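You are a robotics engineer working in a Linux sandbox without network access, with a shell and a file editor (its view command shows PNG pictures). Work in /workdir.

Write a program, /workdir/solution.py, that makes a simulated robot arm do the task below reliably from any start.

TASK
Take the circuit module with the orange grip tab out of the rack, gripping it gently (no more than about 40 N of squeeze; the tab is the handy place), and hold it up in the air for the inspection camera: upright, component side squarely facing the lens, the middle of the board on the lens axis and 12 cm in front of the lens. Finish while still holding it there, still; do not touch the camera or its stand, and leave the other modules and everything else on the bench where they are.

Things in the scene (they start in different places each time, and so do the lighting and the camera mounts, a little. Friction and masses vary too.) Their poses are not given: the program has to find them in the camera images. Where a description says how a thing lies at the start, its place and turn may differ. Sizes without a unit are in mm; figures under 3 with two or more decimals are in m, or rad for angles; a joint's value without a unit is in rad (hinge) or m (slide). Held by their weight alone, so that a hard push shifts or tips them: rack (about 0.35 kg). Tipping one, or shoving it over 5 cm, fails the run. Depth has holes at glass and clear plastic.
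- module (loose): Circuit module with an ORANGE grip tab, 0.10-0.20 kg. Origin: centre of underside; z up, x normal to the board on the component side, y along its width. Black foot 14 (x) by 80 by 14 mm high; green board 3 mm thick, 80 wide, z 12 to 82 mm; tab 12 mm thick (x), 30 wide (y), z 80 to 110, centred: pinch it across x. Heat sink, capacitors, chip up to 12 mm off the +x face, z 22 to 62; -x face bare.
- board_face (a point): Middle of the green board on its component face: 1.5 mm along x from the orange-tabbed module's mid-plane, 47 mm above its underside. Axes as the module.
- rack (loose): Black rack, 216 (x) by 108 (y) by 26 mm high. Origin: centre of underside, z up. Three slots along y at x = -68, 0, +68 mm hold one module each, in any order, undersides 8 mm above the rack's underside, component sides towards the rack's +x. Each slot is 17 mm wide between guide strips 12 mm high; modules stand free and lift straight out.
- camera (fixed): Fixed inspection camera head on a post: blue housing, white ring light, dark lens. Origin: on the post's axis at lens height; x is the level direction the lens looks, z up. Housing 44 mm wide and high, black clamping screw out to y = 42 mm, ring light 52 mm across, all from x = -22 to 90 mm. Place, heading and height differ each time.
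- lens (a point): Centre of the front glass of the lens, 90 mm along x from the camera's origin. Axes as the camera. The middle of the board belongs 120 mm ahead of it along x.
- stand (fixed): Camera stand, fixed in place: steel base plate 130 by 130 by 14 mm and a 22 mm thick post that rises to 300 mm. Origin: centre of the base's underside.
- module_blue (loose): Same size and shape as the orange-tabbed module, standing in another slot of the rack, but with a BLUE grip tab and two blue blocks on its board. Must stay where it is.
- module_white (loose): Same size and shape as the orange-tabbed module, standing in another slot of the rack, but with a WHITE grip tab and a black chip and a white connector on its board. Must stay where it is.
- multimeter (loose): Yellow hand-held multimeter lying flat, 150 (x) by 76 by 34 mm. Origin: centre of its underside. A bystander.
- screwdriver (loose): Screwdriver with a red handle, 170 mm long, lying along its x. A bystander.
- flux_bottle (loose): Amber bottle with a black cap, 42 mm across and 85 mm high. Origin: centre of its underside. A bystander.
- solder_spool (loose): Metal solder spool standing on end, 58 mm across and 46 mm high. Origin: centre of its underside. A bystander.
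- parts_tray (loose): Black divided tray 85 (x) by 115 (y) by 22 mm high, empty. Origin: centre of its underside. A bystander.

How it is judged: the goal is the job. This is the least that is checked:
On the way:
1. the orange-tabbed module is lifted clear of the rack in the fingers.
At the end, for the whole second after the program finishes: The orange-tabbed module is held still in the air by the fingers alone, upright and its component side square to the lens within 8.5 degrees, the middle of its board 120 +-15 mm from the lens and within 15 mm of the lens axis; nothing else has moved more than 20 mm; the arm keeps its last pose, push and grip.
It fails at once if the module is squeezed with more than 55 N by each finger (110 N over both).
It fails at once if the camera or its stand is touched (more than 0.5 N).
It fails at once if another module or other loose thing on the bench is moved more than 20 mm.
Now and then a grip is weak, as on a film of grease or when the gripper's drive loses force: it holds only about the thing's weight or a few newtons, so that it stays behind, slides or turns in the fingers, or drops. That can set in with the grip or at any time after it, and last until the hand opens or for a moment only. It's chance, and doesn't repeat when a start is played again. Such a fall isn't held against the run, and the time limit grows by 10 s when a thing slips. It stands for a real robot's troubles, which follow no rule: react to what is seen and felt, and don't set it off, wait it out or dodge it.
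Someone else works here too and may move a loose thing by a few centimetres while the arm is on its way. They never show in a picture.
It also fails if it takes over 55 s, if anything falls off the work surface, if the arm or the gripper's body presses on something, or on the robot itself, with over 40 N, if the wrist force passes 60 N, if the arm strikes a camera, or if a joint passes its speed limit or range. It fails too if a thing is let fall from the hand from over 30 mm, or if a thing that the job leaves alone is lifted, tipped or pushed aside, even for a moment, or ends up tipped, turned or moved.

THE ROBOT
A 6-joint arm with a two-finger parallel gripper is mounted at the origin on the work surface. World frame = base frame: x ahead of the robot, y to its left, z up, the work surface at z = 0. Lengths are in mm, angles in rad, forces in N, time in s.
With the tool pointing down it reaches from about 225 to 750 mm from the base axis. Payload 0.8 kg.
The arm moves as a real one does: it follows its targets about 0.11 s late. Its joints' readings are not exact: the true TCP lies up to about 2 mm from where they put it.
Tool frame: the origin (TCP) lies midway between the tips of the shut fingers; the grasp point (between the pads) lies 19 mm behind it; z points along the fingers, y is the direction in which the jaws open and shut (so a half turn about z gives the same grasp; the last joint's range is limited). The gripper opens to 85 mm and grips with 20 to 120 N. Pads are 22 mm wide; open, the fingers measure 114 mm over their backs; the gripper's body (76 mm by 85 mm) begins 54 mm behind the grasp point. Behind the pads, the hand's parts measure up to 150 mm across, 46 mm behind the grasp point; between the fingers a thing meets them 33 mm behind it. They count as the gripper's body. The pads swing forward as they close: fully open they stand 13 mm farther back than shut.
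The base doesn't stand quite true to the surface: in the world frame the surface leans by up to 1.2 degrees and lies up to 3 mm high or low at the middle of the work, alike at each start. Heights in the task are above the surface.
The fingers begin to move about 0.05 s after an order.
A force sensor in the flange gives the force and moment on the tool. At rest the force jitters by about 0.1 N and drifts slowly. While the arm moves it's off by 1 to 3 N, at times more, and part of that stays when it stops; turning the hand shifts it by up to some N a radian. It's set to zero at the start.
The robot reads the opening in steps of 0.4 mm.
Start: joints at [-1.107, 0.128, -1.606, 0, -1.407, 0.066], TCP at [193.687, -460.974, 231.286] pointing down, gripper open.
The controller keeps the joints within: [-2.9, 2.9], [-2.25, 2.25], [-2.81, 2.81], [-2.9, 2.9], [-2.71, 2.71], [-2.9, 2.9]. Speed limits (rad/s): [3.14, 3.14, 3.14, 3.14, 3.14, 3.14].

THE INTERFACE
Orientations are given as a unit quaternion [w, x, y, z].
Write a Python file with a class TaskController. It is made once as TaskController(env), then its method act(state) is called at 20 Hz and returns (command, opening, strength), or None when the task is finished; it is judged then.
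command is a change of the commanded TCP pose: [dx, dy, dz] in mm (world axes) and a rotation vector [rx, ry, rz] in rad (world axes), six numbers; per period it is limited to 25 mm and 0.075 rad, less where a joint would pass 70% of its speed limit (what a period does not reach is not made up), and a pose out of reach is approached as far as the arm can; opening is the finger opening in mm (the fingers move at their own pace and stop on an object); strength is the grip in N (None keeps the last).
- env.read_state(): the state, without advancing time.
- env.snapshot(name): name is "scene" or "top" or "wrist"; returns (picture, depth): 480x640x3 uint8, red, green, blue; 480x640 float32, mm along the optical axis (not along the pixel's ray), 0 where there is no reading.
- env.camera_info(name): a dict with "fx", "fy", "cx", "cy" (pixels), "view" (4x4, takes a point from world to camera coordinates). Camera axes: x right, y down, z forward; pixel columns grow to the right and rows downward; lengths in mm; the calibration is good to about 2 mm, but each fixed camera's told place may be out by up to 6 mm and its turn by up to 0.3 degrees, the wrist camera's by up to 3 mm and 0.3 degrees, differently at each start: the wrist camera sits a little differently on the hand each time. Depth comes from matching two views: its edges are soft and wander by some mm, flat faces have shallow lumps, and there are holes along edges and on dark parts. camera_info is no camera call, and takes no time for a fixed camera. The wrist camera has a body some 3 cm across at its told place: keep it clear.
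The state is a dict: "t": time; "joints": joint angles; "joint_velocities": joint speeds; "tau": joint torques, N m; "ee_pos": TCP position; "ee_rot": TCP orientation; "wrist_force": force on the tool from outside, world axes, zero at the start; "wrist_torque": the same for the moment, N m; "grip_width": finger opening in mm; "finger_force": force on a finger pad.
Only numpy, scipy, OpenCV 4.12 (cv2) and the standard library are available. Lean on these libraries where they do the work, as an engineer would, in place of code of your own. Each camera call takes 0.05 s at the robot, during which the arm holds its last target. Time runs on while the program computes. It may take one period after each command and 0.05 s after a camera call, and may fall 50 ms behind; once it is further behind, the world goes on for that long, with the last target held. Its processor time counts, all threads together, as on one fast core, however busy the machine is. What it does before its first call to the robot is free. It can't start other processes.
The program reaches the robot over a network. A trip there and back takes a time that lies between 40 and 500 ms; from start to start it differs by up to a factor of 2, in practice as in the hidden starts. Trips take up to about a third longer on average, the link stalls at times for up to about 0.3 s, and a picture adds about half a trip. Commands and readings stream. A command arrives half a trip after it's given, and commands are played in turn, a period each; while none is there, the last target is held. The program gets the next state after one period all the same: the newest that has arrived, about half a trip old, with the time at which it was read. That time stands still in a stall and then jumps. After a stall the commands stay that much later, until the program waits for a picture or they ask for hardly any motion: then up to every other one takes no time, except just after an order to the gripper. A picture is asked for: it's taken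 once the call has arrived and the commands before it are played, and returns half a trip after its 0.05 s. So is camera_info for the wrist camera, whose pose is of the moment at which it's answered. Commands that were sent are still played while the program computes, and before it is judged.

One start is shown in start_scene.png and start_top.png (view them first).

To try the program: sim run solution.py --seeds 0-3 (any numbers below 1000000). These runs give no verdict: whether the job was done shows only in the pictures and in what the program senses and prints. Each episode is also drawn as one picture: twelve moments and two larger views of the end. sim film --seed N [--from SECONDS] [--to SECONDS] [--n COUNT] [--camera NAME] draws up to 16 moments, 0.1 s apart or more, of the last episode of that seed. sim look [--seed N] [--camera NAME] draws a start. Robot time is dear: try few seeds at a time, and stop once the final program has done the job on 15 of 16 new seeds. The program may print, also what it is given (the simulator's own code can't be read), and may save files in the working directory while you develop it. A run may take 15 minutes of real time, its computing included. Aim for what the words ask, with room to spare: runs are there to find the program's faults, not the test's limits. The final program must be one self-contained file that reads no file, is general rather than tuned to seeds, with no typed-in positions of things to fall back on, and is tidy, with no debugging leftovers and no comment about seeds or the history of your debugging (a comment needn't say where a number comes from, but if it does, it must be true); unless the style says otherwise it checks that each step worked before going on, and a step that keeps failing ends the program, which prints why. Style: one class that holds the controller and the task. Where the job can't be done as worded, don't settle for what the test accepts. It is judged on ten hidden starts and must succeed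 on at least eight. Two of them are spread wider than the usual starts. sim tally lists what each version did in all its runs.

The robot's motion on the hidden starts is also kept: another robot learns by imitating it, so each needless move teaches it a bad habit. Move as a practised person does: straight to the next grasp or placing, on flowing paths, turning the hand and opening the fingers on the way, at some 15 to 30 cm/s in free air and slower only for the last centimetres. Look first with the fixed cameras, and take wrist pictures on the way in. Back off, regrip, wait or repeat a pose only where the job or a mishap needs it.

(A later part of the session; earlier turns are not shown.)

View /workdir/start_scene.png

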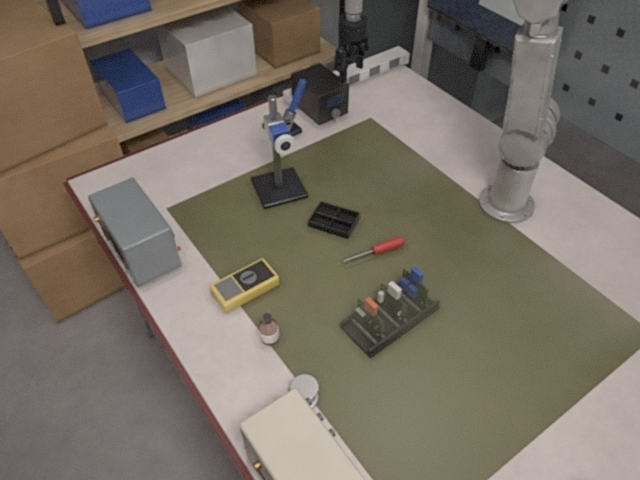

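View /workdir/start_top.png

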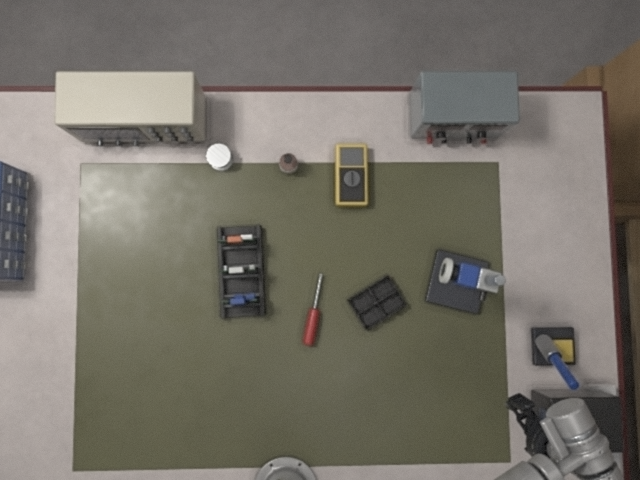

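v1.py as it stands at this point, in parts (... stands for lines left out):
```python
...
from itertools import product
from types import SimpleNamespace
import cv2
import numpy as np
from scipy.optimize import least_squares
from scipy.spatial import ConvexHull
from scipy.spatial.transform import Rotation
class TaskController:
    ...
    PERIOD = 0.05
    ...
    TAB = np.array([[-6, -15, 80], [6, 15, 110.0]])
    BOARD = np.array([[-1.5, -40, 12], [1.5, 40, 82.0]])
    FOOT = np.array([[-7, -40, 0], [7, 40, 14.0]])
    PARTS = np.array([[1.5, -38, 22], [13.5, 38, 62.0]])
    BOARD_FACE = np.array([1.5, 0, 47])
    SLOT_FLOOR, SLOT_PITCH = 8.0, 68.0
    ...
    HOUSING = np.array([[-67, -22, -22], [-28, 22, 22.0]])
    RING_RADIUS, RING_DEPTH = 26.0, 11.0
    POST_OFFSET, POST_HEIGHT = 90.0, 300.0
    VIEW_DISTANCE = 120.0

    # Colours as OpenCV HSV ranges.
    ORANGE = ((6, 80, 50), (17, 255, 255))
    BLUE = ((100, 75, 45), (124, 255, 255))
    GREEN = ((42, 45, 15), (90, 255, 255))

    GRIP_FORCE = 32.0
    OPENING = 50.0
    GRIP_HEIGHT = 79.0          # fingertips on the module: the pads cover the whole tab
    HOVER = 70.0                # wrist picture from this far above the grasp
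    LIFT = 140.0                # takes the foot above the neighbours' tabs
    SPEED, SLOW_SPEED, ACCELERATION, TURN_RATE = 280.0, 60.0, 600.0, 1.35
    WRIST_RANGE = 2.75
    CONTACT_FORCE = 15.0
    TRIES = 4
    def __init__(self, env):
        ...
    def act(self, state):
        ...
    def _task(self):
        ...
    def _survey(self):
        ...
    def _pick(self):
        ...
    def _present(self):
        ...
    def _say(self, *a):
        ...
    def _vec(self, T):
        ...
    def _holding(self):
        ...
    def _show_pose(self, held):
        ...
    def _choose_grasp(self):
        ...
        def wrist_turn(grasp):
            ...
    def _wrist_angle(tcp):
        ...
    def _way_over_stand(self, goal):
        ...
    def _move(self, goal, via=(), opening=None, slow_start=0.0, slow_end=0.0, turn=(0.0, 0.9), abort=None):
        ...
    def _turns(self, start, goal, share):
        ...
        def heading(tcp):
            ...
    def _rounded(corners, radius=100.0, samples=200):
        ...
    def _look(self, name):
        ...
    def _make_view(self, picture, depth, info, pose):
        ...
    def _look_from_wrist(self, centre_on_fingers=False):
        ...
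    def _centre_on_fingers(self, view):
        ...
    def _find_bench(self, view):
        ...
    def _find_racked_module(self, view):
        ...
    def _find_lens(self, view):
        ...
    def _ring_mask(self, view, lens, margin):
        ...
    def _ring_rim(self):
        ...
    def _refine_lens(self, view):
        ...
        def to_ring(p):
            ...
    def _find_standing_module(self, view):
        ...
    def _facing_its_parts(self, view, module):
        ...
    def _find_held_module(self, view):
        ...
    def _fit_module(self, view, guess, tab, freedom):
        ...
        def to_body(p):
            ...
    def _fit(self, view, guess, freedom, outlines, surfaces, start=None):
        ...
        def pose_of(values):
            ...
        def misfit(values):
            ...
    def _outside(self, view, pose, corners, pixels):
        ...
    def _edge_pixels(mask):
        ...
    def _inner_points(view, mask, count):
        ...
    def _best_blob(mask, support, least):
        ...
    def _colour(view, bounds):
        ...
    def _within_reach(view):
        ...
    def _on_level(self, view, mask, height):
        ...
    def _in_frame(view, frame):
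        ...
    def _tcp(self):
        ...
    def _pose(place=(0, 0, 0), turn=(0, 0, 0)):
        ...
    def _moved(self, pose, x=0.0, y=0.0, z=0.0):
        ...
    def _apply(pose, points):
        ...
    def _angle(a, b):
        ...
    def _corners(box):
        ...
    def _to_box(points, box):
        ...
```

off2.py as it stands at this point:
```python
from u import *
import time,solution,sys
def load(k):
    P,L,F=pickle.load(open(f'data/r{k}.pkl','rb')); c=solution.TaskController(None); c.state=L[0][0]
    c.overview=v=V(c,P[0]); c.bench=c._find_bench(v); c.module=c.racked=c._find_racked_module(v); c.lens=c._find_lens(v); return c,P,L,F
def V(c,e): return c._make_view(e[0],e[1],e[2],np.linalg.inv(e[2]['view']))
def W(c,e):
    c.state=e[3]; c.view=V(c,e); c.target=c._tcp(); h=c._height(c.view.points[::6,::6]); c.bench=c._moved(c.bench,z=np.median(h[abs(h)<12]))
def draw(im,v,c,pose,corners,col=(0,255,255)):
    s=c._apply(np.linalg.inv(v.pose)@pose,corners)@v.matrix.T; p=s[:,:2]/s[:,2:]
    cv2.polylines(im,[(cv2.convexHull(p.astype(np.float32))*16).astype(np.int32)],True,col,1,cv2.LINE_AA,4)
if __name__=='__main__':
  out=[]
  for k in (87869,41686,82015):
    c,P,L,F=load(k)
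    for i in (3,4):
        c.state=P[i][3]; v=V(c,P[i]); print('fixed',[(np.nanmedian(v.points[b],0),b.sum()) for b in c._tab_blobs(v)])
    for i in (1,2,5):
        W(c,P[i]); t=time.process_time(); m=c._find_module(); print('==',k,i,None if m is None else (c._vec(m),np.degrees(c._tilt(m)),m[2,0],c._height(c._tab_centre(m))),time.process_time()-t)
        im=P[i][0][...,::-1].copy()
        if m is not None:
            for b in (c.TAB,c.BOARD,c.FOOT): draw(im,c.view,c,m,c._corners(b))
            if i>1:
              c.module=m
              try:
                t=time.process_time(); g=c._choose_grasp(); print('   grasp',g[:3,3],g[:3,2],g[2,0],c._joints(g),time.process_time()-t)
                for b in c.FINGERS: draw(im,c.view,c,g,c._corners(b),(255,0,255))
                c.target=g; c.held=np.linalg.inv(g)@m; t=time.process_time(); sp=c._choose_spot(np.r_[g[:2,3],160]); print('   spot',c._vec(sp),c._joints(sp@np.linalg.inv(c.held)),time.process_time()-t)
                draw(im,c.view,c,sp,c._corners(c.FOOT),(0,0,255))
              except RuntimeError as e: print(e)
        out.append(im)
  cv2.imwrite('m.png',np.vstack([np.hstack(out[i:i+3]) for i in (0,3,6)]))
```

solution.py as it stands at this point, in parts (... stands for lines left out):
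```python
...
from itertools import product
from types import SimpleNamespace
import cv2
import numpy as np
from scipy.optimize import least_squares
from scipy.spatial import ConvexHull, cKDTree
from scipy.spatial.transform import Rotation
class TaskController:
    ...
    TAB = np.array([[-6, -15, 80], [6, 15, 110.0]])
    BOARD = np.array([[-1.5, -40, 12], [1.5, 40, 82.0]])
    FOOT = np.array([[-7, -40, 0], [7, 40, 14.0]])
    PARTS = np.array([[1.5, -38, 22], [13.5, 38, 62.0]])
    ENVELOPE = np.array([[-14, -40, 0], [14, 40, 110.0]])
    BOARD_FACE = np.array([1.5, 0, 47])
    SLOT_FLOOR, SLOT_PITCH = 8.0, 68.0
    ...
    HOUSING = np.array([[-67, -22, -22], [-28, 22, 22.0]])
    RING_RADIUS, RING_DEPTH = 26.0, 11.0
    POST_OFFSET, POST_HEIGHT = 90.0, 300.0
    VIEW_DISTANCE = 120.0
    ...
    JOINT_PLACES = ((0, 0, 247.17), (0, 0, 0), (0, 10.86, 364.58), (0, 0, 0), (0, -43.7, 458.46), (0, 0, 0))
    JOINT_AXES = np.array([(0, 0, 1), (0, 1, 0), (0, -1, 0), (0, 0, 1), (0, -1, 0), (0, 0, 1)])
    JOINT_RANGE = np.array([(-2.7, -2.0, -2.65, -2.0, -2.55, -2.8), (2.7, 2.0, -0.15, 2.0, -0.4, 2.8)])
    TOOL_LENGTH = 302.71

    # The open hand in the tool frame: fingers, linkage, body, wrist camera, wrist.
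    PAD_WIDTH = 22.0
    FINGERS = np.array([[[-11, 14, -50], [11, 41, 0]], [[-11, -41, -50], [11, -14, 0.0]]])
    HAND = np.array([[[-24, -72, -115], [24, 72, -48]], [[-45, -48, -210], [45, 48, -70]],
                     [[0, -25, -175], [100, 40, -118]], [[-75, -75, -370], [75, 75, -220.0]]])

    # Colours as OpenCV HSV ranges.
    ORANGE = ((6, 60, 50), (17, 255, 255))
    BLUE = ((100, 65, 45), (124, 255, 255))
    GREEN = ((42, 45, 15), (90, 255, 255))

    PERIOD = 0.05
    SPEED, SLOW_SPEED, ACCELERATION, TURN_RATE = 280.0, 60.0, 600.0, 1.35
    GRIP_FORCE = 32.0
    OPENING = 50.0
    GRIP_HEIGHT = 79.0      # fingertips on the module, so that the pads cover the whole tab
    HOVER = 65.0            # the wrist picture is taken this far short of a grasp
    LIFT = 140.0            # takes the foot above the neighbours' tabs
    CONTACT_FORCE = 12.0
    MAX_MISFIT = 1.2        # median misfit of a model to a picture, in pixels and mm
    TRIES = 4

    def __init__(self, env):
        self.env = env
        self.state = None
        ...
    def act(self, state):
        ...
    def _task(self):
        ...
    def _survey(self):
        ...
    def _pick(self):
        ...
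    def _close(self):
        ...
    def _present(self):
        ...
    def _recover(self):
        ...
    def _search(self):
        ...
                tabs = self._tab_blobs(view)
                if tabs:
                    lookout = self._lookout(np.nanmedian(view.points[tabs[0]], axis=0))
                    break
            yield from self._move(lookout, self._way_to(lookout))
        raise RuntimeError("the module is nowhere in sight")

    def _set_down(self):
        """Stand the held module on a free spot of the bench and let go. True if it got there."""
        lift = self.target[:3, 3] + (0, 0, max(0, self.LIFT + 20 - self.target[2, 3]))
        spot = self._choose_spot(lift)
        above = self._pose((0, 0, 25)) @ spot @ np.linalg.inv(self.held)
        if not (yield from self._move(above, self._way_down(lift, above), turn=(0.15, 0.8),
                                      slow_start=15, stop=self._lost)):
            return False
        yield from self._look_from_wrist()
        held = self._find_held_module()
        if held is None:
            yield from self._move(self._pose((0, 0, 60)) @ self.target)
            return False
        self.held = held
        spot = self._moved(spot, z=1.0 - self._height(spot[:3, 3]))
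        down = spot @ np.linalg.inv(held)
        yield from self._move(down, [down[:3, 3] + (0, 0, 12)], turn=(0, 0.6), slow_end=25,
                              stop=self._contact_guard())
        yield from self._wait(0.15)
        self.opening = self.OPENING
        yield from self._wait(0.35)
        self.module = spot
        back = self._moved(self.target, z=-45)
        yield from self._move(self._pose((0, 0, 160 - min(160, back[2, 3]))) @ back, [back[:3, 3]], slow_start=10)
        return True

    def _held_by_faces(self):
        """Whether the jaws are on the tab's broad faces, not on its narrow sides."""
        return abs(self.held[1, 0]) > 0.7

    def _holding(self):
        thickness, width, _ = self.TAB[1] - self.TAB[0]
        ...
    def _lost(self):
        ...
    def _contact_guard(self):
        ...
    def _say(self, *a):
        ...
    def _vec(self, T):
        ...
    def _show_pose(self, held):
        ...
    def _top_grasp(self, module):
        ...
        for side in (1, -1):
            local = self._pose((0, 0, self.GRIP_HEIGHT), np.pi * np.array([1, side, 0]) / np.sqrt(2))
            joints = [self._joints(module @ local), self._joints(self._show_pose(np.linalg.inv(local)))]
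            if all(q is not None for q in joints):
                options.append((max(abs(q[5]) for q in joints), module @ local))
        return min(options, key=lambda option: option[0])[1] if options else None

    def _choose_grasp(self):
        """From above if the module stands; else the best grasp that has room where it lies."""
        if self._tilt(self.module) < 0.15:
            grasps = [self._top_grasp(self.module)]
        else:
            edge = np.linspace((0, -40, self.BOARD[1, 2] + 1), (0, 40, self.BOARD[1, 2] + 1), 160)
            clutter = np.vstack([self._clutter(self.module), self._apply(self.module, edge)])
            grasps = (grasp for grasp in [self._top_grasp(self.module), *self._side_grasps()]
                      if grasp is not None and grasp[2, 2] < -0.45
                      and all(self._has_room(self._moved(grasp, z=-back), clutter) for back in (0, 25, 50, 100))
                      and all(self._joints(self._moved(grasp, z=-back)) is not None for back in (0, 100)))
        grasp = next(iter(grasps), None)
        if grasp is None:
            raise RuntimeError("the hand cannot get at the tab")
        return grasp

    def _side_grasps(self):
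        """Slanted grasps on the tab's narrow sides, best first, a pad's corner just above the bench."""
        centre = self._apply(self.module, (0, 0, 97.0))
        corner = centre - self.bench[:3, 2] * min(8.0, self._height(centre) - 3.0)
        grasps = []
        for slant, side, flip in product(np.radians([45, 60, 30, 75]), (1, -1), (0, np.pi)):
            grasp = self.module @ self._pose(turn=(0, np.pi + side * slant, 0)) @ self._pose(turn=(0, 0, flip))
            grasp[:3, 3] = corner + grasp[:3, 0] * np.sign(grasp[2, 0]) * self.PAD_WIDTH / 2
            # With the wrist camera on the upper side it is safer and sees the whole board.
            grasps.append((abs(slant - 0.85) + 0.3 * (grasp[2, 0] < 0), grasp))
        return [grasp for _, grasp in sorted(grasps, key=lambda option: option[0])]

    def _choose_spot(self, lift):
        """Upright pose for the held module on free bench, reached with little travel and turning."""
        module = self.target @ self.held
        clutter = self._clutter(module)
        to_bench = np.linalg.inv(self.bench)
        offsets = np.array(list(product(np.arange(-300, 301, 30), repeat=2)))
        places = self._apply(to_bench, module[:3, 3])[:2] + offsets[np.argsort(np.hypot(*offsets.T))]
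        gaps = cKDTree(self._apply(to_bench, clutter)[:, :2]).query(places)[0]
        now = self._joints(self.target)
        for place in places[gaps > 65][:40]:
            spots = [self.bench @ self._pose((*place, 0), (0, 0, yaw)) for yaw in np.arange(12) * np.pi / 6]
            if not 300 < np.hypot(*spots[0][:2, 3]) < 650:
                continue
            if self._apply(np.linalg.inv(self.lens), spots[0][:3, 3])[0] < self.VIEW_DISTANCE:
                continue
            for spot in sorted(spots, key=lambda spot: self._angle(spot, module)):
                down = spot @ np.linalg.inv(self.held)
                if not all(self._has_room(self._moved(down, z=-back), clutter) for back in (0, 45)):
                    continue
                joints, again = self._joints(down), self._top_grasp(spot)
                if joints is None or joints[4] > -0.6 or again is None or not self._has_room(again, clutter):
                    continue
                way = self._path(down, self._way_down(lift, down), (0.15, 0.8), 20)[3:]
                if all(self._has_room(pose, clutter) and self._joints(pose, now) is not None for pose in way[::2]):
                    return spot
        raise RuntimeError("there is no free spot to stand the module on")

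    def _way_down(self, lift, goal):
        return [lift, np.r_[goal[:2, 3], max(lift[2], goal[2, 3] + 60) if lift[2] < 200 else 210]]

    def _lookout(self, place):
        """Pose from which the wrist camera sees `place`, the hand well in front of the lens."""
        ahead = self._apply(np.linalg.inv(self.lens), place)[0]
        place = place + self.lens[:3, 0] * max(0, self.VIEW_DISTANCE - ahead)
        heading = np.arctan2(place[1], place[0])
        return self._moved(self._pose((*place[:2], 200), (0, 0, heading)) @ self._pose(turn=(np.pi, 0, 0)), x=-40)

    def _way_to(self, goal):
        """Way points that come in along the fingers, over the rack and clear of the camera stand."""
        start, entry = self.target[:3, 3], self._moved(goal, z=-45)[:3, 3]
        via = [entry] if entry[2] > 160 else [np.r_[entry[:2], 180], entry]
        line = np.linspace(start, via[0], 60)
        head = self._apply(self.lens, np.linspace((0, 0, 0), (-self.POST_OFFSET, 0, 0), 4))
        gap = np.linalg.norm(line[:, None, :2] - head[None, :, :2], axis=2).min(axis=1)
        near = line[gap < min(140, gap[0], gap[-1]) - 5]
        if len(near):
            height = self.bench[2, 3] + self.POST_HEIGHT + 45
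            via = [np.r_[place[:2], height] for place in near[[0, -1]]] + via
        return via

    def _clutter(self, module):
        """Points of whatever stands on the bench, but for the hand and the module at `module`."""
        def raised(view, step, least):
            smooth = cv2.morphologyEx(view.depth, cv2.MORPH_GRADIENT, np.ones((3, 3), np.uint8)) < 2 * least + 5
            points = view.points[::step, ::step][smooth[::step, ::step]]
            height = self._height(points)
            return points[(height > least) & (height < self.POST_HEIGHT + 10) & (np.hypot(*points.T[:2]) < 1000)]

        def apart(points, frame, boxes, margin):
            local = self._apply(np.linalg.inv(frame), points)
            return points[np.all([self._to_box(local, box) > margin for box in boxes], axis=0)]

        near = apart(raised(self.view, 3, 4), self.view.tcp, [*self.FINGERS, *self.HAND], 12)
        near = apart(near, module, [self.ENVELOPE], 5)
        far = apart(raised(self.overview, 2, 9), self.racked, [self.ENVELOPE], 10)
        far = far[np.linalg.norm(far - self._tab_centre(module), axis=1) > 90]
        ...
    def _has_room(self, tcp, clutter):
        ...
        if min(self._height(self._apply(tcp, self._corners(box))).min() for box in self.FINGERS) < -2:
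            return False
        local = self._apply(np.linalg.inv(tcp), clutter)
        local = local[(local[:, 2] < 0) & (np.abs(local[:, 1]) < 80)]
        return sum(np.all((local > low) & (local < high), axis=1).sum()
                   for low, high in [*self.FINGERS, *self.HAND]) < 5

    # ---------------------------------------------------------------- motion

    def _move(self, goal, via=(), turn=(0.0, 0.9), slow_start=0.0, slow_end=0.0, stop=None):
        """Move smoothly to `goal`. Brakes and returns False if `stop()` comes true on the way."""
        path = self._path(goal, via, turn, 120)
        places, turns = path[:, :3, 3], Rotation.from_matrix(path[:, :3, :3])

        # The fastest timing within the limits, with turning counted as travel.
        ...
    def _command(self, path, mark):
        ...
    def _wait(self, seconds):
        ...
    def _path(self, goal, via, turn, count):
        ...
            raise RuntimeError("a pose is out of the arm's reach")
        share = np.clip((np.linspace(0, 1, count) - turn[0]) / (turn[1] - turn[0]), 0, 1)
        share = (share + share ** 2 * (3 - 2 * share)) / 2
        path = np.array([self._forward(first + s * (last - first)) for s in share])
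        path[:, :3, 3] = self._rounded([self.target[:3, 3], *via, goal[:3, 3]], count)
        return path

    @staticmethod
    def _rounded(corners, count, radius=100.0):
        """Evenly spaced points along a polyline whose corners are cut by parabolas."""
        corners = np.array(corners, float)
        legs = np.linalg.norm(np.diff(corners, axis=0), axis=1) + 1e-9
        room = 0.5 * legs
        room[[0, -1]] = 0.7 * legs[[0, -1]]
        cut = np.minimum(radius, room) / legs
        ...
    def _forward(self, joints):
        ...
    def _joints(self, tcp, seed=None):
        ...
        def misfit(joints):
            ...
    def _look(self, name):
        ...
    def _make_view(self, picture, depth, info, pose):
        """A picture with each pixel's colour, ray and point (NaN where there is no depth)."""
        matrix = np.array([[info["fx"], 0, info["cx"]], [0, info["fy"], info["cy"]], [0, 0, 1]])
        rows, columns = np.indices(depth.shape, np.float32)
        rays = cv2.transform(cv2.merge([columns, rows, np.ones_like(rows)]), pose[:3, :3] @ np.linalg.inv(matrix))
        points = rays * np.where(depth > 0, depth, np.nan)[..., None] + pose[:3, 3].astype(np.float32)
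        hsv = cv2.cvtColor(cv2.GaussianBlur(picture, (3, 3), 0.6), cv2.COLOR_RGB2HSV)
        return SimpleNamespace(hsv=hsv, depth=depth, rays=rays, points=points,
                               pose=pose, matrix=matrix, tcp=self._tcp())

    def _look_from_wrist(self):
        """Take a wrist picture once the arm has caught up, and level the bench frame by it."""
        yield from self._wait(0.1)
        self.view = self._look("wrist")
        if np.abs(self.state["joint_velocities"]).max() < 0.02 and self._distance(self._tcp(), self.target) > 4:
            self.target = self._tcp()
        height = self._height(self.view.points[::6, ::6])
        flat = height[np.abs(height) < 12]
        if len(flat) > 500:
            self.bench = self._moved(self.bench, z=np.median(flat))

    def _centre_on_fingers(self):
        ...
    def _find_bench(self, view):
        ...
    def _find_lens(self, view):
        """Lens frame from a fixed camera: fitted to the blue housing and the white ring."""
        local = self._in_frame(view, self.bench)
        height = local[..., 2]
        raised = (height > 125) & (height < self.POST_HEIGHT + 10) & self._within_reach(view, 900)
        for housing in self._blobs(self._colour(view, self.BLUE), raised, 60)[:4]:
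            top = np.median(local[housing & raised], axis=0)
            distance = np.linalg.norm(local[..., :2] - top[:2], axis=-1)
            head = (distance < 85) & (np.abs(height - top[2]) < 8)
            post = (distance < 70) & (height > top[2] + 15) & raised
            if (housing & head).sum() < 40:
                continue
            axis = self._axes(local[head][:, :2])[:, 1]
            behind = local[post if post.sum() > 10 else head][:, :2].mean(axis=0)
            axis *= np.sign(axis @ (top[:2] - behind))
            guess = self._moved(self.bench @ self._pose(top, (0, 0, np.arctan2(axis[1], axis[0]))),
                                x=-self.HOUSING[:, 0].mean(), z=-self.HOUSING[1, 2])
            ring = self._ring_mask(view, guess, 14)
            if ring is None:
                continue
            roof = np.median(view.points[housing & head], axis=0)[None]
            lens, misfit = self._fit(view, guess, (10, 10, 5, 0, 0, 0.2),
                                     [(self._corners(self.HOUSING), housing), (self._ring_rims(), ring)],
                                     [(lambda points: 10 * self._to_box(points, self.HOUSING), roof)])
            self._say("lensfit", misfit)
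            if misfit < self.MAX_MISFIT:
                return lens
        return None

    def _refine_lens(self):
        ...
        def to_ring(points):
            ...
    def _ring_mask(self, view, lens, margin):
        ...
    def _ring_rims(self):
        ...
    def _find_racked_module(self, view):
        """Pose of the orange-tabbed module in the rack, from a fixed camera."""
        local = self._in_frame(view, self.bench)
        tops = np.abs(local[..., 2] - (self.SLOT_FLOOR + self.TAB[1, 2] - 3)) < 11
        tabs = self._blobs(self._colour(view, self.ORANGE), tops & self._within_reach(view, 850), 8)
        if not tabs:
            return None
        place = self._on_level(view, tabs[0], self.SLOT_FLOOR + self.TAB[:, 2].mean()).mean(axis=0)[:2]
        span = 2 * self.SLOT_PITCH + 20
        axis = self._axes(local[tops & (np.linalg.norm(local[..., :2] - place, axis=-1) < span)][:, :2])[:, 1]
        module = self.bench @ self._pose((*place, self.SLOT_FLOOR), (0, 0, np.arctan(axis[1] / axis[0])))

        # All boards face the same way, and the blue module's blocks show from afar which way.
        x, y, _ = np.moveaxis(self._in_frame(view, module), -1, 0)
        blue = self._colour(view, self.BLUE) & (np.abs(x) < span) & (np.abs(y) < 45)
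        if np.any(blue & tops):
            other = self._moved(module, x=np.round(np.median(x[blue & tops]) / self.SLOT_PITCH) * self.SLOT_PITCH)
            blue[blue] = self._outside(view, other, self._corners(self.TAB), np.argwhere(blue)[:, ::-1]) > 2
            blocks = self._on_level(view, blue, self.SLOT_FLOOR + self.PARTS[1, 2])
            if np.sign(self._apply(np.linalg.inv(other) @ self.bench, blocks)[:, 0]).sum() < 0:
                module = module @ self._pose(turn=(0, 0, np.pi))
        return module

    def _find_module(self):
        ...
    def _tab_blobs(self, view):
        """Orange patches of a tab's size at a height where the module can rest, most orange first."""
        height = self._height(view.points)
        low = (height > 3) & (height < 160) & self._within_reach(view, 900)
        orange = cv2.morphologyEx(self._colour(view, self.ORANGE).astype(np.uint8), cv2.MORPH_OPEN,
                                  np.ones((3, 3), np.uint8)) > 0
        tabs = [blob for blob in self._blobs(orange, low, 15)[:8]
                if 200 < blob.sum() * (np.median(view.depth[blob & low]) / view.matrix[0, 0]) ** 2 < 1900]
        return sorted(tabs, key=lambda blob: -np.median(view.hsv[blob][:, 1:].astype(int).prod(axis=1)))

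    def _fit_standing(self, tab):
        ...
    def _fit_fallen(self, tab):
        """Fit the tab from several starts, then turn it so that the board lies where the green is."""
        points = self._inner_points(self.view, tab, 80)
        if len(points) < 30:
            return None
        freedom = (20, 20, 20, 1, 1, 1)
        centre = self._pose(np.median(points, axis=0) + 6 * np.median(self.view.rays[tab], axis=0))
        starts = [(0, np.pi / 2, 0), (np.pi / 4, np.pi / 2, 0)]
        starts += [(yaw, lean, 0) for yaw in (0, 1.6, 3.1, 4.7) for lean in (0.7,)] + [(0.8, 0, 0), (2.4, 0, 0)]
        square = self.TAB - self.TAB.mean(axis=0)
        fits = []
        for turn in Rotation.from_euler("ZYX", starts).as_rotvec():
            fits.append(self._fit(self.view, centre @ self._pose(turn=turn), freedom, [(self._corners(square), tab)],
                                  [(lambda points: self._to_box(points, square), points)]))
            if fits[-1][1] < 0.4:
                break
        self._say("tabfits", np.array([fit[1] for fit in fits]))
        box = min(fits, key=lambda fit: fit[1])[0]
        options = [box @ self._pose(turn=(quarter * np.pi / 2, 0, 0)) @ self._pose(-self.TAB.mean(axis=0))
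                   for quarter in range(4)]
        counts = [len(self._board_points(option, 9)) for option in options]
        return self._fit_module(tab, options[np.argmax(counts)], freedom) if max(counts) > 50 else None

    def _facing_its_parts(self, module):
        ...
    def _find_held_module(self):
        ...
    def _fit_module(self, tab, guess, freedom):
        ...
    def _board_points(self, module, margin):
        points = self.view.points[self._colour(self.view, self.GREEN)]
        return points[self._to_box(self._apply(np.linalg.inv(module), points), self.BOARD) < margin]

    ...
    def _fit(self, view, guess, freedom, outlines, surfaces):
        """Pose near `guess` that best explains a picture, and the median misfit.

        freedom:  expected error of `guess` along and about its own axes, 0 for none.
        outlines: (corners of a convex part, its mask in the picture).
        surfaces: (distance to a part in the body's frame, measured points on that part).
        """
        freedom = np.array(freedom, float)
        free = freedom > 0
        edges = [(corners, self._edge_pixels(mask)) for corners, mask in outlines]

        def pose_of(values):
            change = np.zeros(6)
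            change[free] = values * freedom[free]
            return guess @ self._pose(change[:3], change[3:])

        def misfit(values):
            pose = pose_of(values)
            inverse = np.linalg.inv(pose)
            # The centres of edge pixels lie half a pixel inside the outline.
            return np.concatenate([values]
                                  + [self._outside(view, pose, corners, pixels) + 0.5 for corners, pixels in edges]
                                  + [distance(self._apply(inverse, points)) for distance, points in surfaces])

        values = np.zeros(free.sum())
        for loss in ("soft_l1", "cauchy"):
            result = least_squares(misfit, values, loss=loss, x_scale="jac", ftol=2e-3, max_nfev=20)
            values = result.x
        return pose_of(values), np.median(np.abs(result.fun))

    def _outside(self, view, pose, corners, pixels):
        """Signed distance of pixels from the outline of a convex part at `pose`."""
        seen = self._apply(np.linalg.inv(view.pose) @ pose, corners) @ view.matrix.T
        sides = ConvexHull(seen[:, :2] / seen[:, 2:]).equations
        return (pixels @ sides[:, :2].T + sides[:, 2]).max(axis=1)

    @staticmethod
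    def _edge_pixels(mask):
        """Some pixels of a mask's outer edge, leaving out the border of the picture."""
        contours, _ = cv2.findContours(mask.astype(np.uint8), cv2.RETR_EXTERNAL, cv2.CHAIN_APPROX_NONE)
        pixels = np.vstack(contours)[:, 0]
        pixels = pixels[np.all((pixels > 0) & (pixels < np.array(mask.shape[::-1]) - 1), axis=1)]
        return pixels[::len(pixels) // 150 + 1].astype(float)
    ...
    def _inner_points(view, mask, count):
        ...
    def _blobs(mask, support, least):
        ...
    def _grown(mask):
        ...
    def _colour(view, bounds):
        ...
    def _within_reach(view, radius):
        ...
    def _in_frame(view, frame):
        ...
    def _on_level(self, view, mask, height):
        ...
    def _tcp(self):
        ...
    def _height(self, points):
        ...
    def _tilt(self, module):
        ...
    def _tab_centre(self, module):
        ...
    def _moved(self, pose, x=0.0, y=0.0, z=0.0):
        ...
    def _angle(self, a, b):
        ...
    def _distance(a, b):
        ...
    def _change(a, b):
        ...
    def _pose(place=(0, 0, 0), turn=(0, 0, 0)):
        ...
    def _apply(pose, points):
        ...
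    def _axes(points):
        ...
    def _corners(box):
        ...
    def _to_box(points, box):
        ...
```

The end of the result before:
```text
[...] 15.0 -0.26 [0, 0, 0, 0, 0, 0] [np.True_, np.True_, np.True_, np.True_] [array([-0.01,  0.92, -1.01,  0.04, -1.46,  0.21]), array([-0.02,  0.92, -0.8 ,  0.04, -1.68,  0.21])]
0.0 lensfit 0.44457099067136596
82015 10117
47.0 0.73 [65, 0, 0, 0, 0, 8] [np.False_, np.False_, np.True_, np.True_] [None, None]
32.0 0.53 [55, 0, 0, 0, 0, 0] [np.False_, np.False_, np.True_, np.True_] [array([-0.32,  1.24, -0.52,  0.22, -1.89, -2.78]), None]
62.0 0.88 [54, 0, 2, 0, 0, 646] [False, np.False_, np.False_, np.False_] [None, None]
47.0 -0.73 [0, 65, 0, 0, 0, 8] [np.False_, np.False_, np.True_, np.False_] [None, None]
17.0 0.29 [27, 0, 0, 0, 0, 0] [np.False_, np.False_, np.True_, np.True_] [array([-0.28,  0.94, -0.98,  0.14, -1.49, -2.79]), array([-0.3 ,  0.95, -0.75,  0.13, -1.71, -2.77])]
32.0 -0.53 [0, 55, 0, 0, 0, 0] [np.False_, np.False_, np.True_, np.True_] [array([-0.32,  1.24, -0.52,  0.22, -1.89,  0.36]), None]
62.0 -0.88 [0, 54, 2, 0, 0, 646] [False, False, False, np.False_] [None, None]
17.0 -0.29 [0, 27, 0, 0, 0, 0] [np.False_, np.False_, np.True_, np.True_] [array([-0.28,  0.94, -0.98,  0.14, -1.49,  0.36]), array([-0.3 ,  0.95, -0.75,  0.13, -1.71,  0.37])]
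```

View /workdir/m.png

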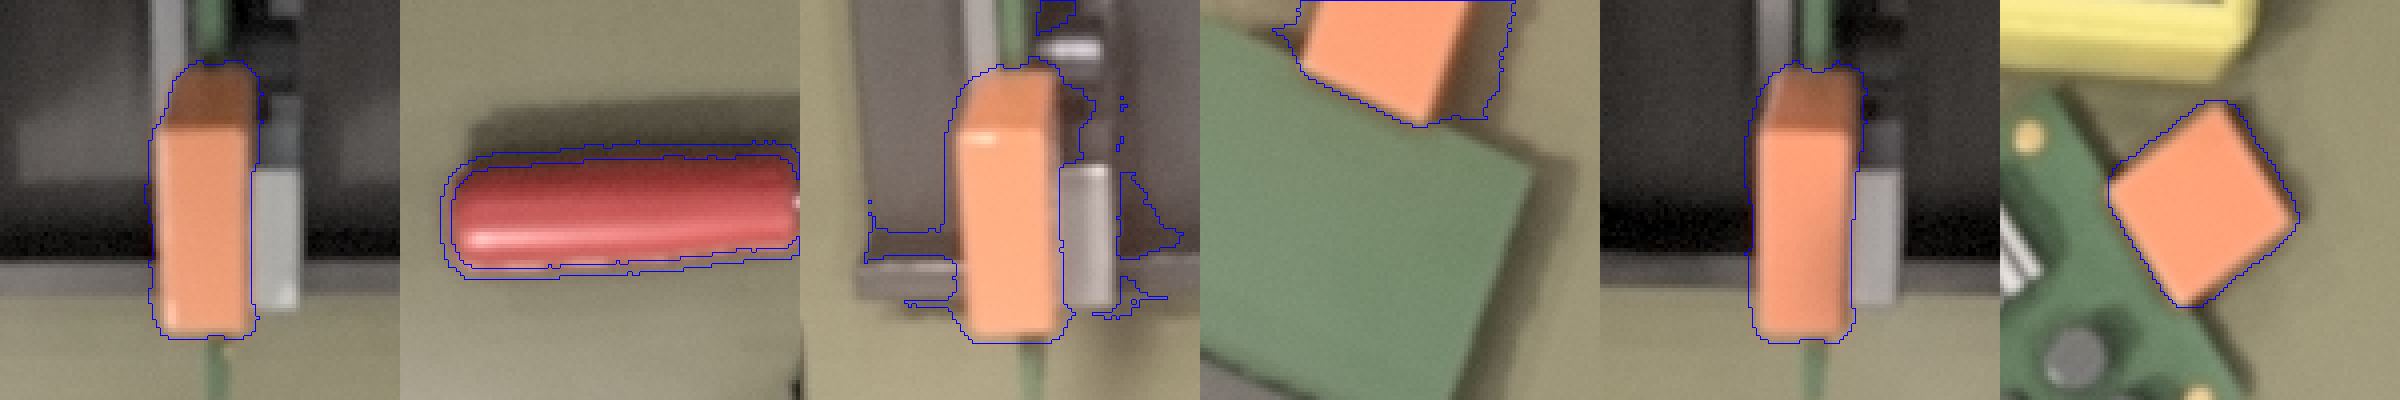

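```bash
cd /workdir; cat > ed.py <<'E'
s=open('solution.py').read()
def rep(a,b,n=1):
    global s
    assert s.count(a)>=1,a
    s=s.replace(a,b)
def between(a,b,new):
    global s
    i=s.index(a); j=s.index(b,i); s=s[:i]+new+s[j:]
def save(): open('solution.py','w').write(s)
E
python3 - <<'E'
exec(open('ed.py').read())
rep("self._colour(view, self.ORANGE)","view.orange")
rep("self._colour(view, self.BLUE)","view.blue")
rep("self._colour(self.view, self.GREEN)","self.view.green")
between('    @staticmethod\n    def _colour','    @staticmethod\n    def _within','')
between("        hsv = cv2.cvtColor(","    def _look_from_wrist",'''        smooth = cv2.GaussianBlur(picture, (3, 3), 0.6)
        hsv = cv2.cvtColor(smooth, cv2.COLOR_RGB2HSV)
        orange, blue, green = (cv2.inRange(hsv, *bounds) > 0 for bounds in (self.ORANGE, self.BLUE, self.GREEN))
        # Under warm light, shadows have an orange hue too, but little more red than green.
        orange &= 0.94 * smooth[..., 0].astype(np.float32) - smooth[..., 1] > 22
        return SimpleNamespace(hsv=hsv, orange=orange, blue=blue, green=green, depth=depth, rays=rays,
                               points=points, pose=pose, matrix=matrix, tcp=self._tcp())

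''')
rep("BLUE = ((100, 65, 45)","BLUE = ((100, 75, 45)")
between("            # The centres of edge pixels","        values = np.zeros(free.sum())",'''            terms = [values] + [distance(self._apply(inverse, points)) for distance, points in surfaces]
            for corners, pixels in edges:
                # Blur makes a mask a little smaller or larger than the part, evenly all round.
                outside = self._outside(view, pose, corners, pixels)
                terms.append(outside - np.clip(np.median(outside), -1.0, 0.7))
            return np.concatenate(terms)

''')
rep("""        starts = [(0, np.pi / 2, 0), (np.pi / 4, np.pi / 2, 0)]
        starts += [(yaw, lean, 0) for yaw in (0, 1.6, 3.1, 4.7) for lean in (0.7,)] + [(0.8, 0, 0), (2.4, 0, 0)]
""","""        starts = [(0, 90), (45, 90), (0, 40), (90, 40), (180, 40), (270, 40), (45, 0), (135, 0)]
""")
rep('Rotation.from_euler("ZYX", starts)','Rotation.from_euler("ZY", starts, degrees=True)')
rep("if fits[-1][1] < 0.4:","if fits[-1][1] < 0.45:")
rep("""        orange = cv2.morphologyEx(view.orange.astype(np.uint8), cv2.MORPH_OPEN,
                                  np.ones((3, 3), np.uint8)) > 0
        tabs = [blob for blob in self._blobs(orange, low, 15)[:8]
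                if 200 <""","""        orange = cv2.morphologyEx(view.orange.astype(np.uint8), cv2.MORPH_OPEN, np.ones((3, 3), np.uint8)) > 0
        # A thin rim of blurred colour, such as round a red handle, does not fill its own hull.
        tabs = [blob for blob in self._blobs(orange, low, 15)[:8]
                if blob.sum() > 0.6 * ConvexHull(np.argwhere(blob)).volume
                and 200 <""")
between("    def _choose_grasp","    def _lookout",'''    def _choose_grasp(self):
        """From above if the module stands; else the best grasp that has room where it lies."""
        grasp = self._top_grasp(self.module)
        if grasp is not None and self._tilt(self.module) < 0.15:
            return grasp
        board_edge = np.linspace((0, -40, self.BOARD[1, 2] + 2), (0, 40, self.BOARD[1, 2] + 2), 200)
        clutter = np.vstack([self._clutter(self.module), self._apply(self.module, board_edge)])
        for grasp in [grasp, *self._side_grasps()]:
            if grasp is None or grasp[2, 2] > -0.45:
                continue
            hover = self._moved(grasp, z=-self.HOVER)
            if (all(self._has_room(self._moved(grasp, z=-back), clutter) for back in (0, 20, 40))
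                    and self._joints(grasp) is not None and self._is_free(hover, self._way_to(hover), clutter)):
                return grasp
        raise RuntimeError("the hand cannot get at the tab")

    def _side_grasps(self):
        """Slanted grasps on the tab's narrow sides, best first, a pad's corner just above the bench.

        The slant is from the module's own z. Near 45 degrees it suits both lying and standing.
        """
        grasps = []
        for slant, side, flip, along in product(range(30, 121, 15), (1, -1), (0, np.pi), (97, 102, 107, 91)):
            grasp = self.module @ self._pose(turn=(0, np.radians(180 + side * slant), 0))
            grasp = grasp @ self._pose(turn=(0, 0, flip))
            middle = self._apply(self.module, (0, 0, along))
            corner = middle - self.bench[:3, 2] * min(8.0, self._height(middle) - 3.0)
            grasp[:3, 3] = corner + grasp[:3, 0] * np.sign(grasp[2, 0]) * self.PAD_WIDTH / 2
            # With the wrist camera on the upper side it is safer and sees the whole board.
            cost = abs(slant - 48) + 15 * (grasp[2, 0] < 0) + abs(along - 97)
            if self._distance(grasp, self._pose(self._tab_centre(self.module))) < 16:
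                grasps.append((cost, grasp))
        return [grasp for _, grasp in sorted(grasps, key=lambda option: option[0])]

    def _choose_spot(self):
        """Pose for the held module on free bench, reached with little travel and turning.

        Upright if the grip allows; else lying as before, its tab towards the robot for a better grip.
        """
        module = self.target @ self.held
        clutter = self._clutter(module)
        to_bench = np.linalg.inv(self.bench)
        offsets = np.array(list(product(range(-300, 301, 30), range(-300, 301, 30), [0])))
        places = self._apply(to_bench, module[:3, 3]) * (1, 1, 0) + offsets[np.argsort(np.hypot(*offsets.T[:2]))]
        gaps = cKDTree(self._apply(to_bench, clutter)[:, :2]).query(places[:, :2])[0]
        in_base = self._apply(self.bench, places)
        usable = ((np.abs(np.hypot(*in_base.T[:2]) - 470) < 150)
                  & (self._apply(np.linalg.inv(self.lens), in_base)[:, 0] > self.VIEW_DISTANCE))

        spots = []
        if self.held[2, 2] < -0.2:
            for place in places[usable & (gaps > 65)][:25]:
                turned = [self.bench @ self._pose(place, (0, 0, yaw)) for yaw in np.arange(12) * np.pi / 6]
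                spots += sorted(turned, key=lambda spot: -np.sum(spot[:3, :3] * module[:3, :3]))
        if self._tilt(module) > 0.8:
            face = np.sign(module[2, 0])
            lying = self._pose(turn=(0, 0, np.pi * (face < 0))) @ self._pose(turn=(0, -face * np.pi / 2, 0))
            roomy = usable & (gaps > 80)
            for (place, (x, y, _)), yaw in product(zip(places[roomy][:25], in_base[roomy]), (0, 0.7, -0.7)):
                spots.append(self._moved(self.bench @ self._pose(place, (0, 0, np.arctan2(y, x) + yaw)) @ lying, z=-60))

        for spot in map(self._rested, spots):
            down = spot @ np.linalg.inv(self.held)
            if not all(self._has_room(self._moved(down, z=-back), clutter) for back in (0, 45)):
                continue
            joints = self._joints(down)
            if joints is None or joints[4] > -0.6:
                continue
            if self._tilt(spot) < 0.15:
                again = self._top_grasp(spot)
                if again is None or not self._has_room(again, clutter):
                    continue
            if self._is_free(down, self._way_down(down), clutter, self.SET_DOWN_TURN):
                return spot
        raise RuntimeError("there is no free spot to put the module on")

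    def _rested(self, module):
        """`module` moved up or down until its lowest corner is 1 mm above the bench."""
        corners = np.vstack([self._corners(box) for box in (self.FOOT, self.PARTS, self.TAB)])
        return self._pose((0, 0, 1 - self._height(self._apply(module, corners)).min())) @ module

    def _way_down(self, goal):
        """Way points that lift the held module clear, carry it across and lower it from above."""
        start = self.target[:3, 3]
        if start[2] > self.CARRY_HEIGHT:
            return [np.r_[goal[:2, 3], self.CARRY_HEIGHT]]
        return [np.r_[start[:2], self.CARRY_HEIGHT], np.r_[goal[:2, 3], self.CARRY_HEIGHT]]

''')
between("    def _set_down","    def _held_by_faces",'''    def _set_down(self):
        """Put the held module on a free spot of the bench and let go. True if it got there."""
        spot = self._choose_spot()
        above = self._pose((0, 0, 25)) @ spot @ np.linalg.inv(self.held)
        if not (yield from self._move(above, self._way_down(above), self.SET_DOWN_TURN, slow_start=15,
                                      stop=self._lost)):
            return False
        yield from self._look_from_wrist()
        held = self._find_held_module()
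        if held is None and self._lost():
            return False
        if held is not None:
            self.held = held
        self.module = self._rested(spot)
        down = self.module @ np.linalg.inv(self.held)
        yield from self._move(down, [down[:3, 3] + (0, 0, 12)], (0, 0.6), slow_end=25, stop=self._contact_guard())
        yield from self._wait(0.1)
        self.opening = self.OPENING
        yield from self._wait(0.3)
        back = self._moved(self.target, z=-40)
        clear = self._pose((0, 0, max(0, self._tab_centre(self.module)[2] + 75 - back[2, 3]))) @ back
        yield from self._move(clear, [back[:3, 3]], slow_start=10)
        return True

''')
rep("""        start, entry = self.target[:3, 3], self._moved(goal, z=-45)[:3, 3]
        via = [entry] if entry[2] > 160 else [np.r_[entry[:2], 180], entry]
""","""        start = self.target[:3, 3]
        rise = min(45.0, 0.5 * np.linalg.norm(goal[:2, 3] - start[:2]) + 15)
        via = [goal[:3, 3] + (0, 0, rise)]
        if np.linalg.norm(goal[:2, 3] - start[:2]) > 90:
            via[0][2] = max(via[0][2], 170)
            if start[2] < 150:
                via.insert(0, np.r_[start[:2], 170])
""")
rep("Way points that come in along the fingers, over","Way points that come down onto `goal`, over")
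rep("""    # ---------------------------------------------------------------- motion
""","""    def _is_free(self, goal, via, clutter, turn=(0.0, 0.9)):
        \"\"\"Whether the arm can follow a path to `goal`, the hand clear of `clutter`.\"\"\"
        if self._joints(goal) is None:
            return False
        path = self._path(goal, via, turn, 13)[2:]
        return (all(self._has_room(pose, clutter) for pose in path)
                and all(self._joints(pose) is not None for pose in path[::2]))

    # ---------------------------------------------------------------- motion
""")
rep("""    CONTACT_FORCE =""","""    CARRY_HEIGHT = 225.0
    SET_DOWN_TURN = (0.15, 0.8)     # share of the way during which the hand turns
    CONTACT_FORCE =""")
rep("[[-75, -75, -370], [75, 75, -220.0]]","[[-90, -90, -380], [90, 90, -235.0]]")
rep("[[-45, -48, -210], [45, 48, -70]]","[[-42, -46, -235], [42, 46, -70]]")
rep("[[-24, -72, -115], [24, 72, -48]]","[[-22, -70, -115], [22, 70, -50]]")
rep("[[[-11, 14, -50], [11, 41, 0]], [[-11, -41, -50], [11, -14, 0.0]]]","[[[-11, 17, -50], [11, 40, 0]], [[-11, -40, -50], [11, -17, 0.0]]]")
rep("TRIES = 4","TRIES = 5")
save()
E
sed -i 's/sp=c._choose_spot(np.r_\[g\[:2,3\],160\])/sp=c._choose_spot()/; s/c.target=g; /c.target=g; c.state=dict(c.state,joints=c._joints(g)); /' off2.py
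python3 off2.py
```

View /workdir/m.png

```text
0.0 lensfit 0.8645187803695222
fixed [(array([578.2 , 176.9 ,  16.66], dtype=float32), np.int64(150))]
fixed [(array([582.05, 177.87,  12.45], dtype=float32), np.int64(165))]
5.04 modfit 0.3720852364170355 304
5.04 side -9.559418485038805 30 962
== 87869 1 (array([488.06, 240.37,   4.77,  -0.92,   0.33,  11.45]), np.float64(0.0), np.float64(-0.007246402418363153), np.float64(102.17303422517767)) 0.026400401999999934
== 87869 2 None 0.004184681999999995
12.04 tabfits [0.39]
12.04 modfit 0.47692074220071135 6135
12.04 side -388.52804572654514 0 0
== 87869 5 (array([520.56, 103.25,  13.11, -41.9 ,  83.76,  41.09]), np.float64(90.06737684748182), np.float64(-0.9998571662892973), np.float64(12.587304989325919)) 0.05813714299999995
   grasp [578.19 179.85   3.49] [-0.01 -0.01 -1.  ] 0.016854221896617495 [ 0.36  0.63 -1.48 -0.01 -1.04  2.58] 0.153776578
   spot [ 639.58  113.52   14.26  121.26    9.72 -121.93] [ 0.24  0.5  -1.67 -0.02 -0.98  0.08] 0.049154908
0.0 lensfit 0.32382787305289185
fixed [(array([654.06, -24.08,  20.09], dtype=float32), np.int64(173))]
fixed [(array([645.13, -18.82,  14.61], dtype=float32), np.int64(198))]
5.05 modfit 0.3444450973187685 175
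5.05 side -16.840314992110223 21 1091
== 41686 1 (array([404.59, 220.42,   4.97,  -0.93,   0.22,  10.85]), np.float64(0.0), np.float64(-0.005421707431764705), np.float64(102.47381408741646)) 0.034505074999999996
10.3 tabfits [0.39]
10.3 modfit 0.5096254624367091 6268
10.3 side -378.5243225205752 0 0
== 41686 2 (array([556.34,  -5.43,  15.05,   8.96,  91.15, -10.55]), np.float64(91.4837098343459), np.float64(-0.9994883485134897), np.float64(12.09335195764695)) 0.04756786999999996
   grasp [650.5  -26.2    7.52] [-0.28  0.04 -0.96] -0.2824936385735437 [-0.01  0.98 -0.92  0.04 -1.52  0.2 ] 0.1565181109999998
there is no free spot to put the module on
13.62 tabfits [0.36]
13.62 modfit 0.5325265981216034 6290
13.62 side -389.71659367169667 0 0
== 41686 5 (array([557.49,  -9.07,  13.79,   8.15,  89.76,  -9.26]), np.float64(90.04446799427723), np.float64(-0.9999243883078941), np.float64(12.861201747179017)) 0.057048271999999844
   grasp [663.46 -29.97   5.8 ] [-0.   -0.01 -1.  ] 9.230395396388343e-05 [ 0.01  0.76 -1.26 -0.01 -1.12  0.21] 0.15489661900000007
there is no free spot to put the module on
0.0 lensfit 0.38382189675570544
fixed [(array([ 627.63, -178.4 ,   10.62], dtype=float32), np.int64(162))]
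fixed [(array([ 629.41, -171.94,   10.95], dtype=float32), np.int64(130))]
5.41 modfit 0.3996311247875042 323
5.41 side -10.40228942381259 27 1025
== 82015 1 (array([618.54, 277.49,   1.56,  -0.74,   0.14, -14.41]), np.float64(8.537736462515939e-07), np.float64(-0.0008213912529515808), np.float64(102.05817346955678)) 0.030267475000000266
11.12 tabfits [0.51 0.51 0.59 0.51 0.51 0.51 0.54 0.7 ]
11.12 modfit 0.5261444617450195 4027
11.12 side -365.1881841553368 0 1499
== 82015 2 (array([ 554.1 , -116.16,    8.65,  104.11,  -37.84,  102.45]), np.float64(90.85349113208817), np.float64(0.9998131954944163), np.float64(4.985034041290374)) 0.17061644099999995
the hand cannot get at the tab
14.32 tabfits [0.68 0.6  0.68 0.68 0.61 0.68 1.06 0.53]
14.32 tab misfit 1.2932482173935682
== 82015 5 None 0.15397207899999987
```

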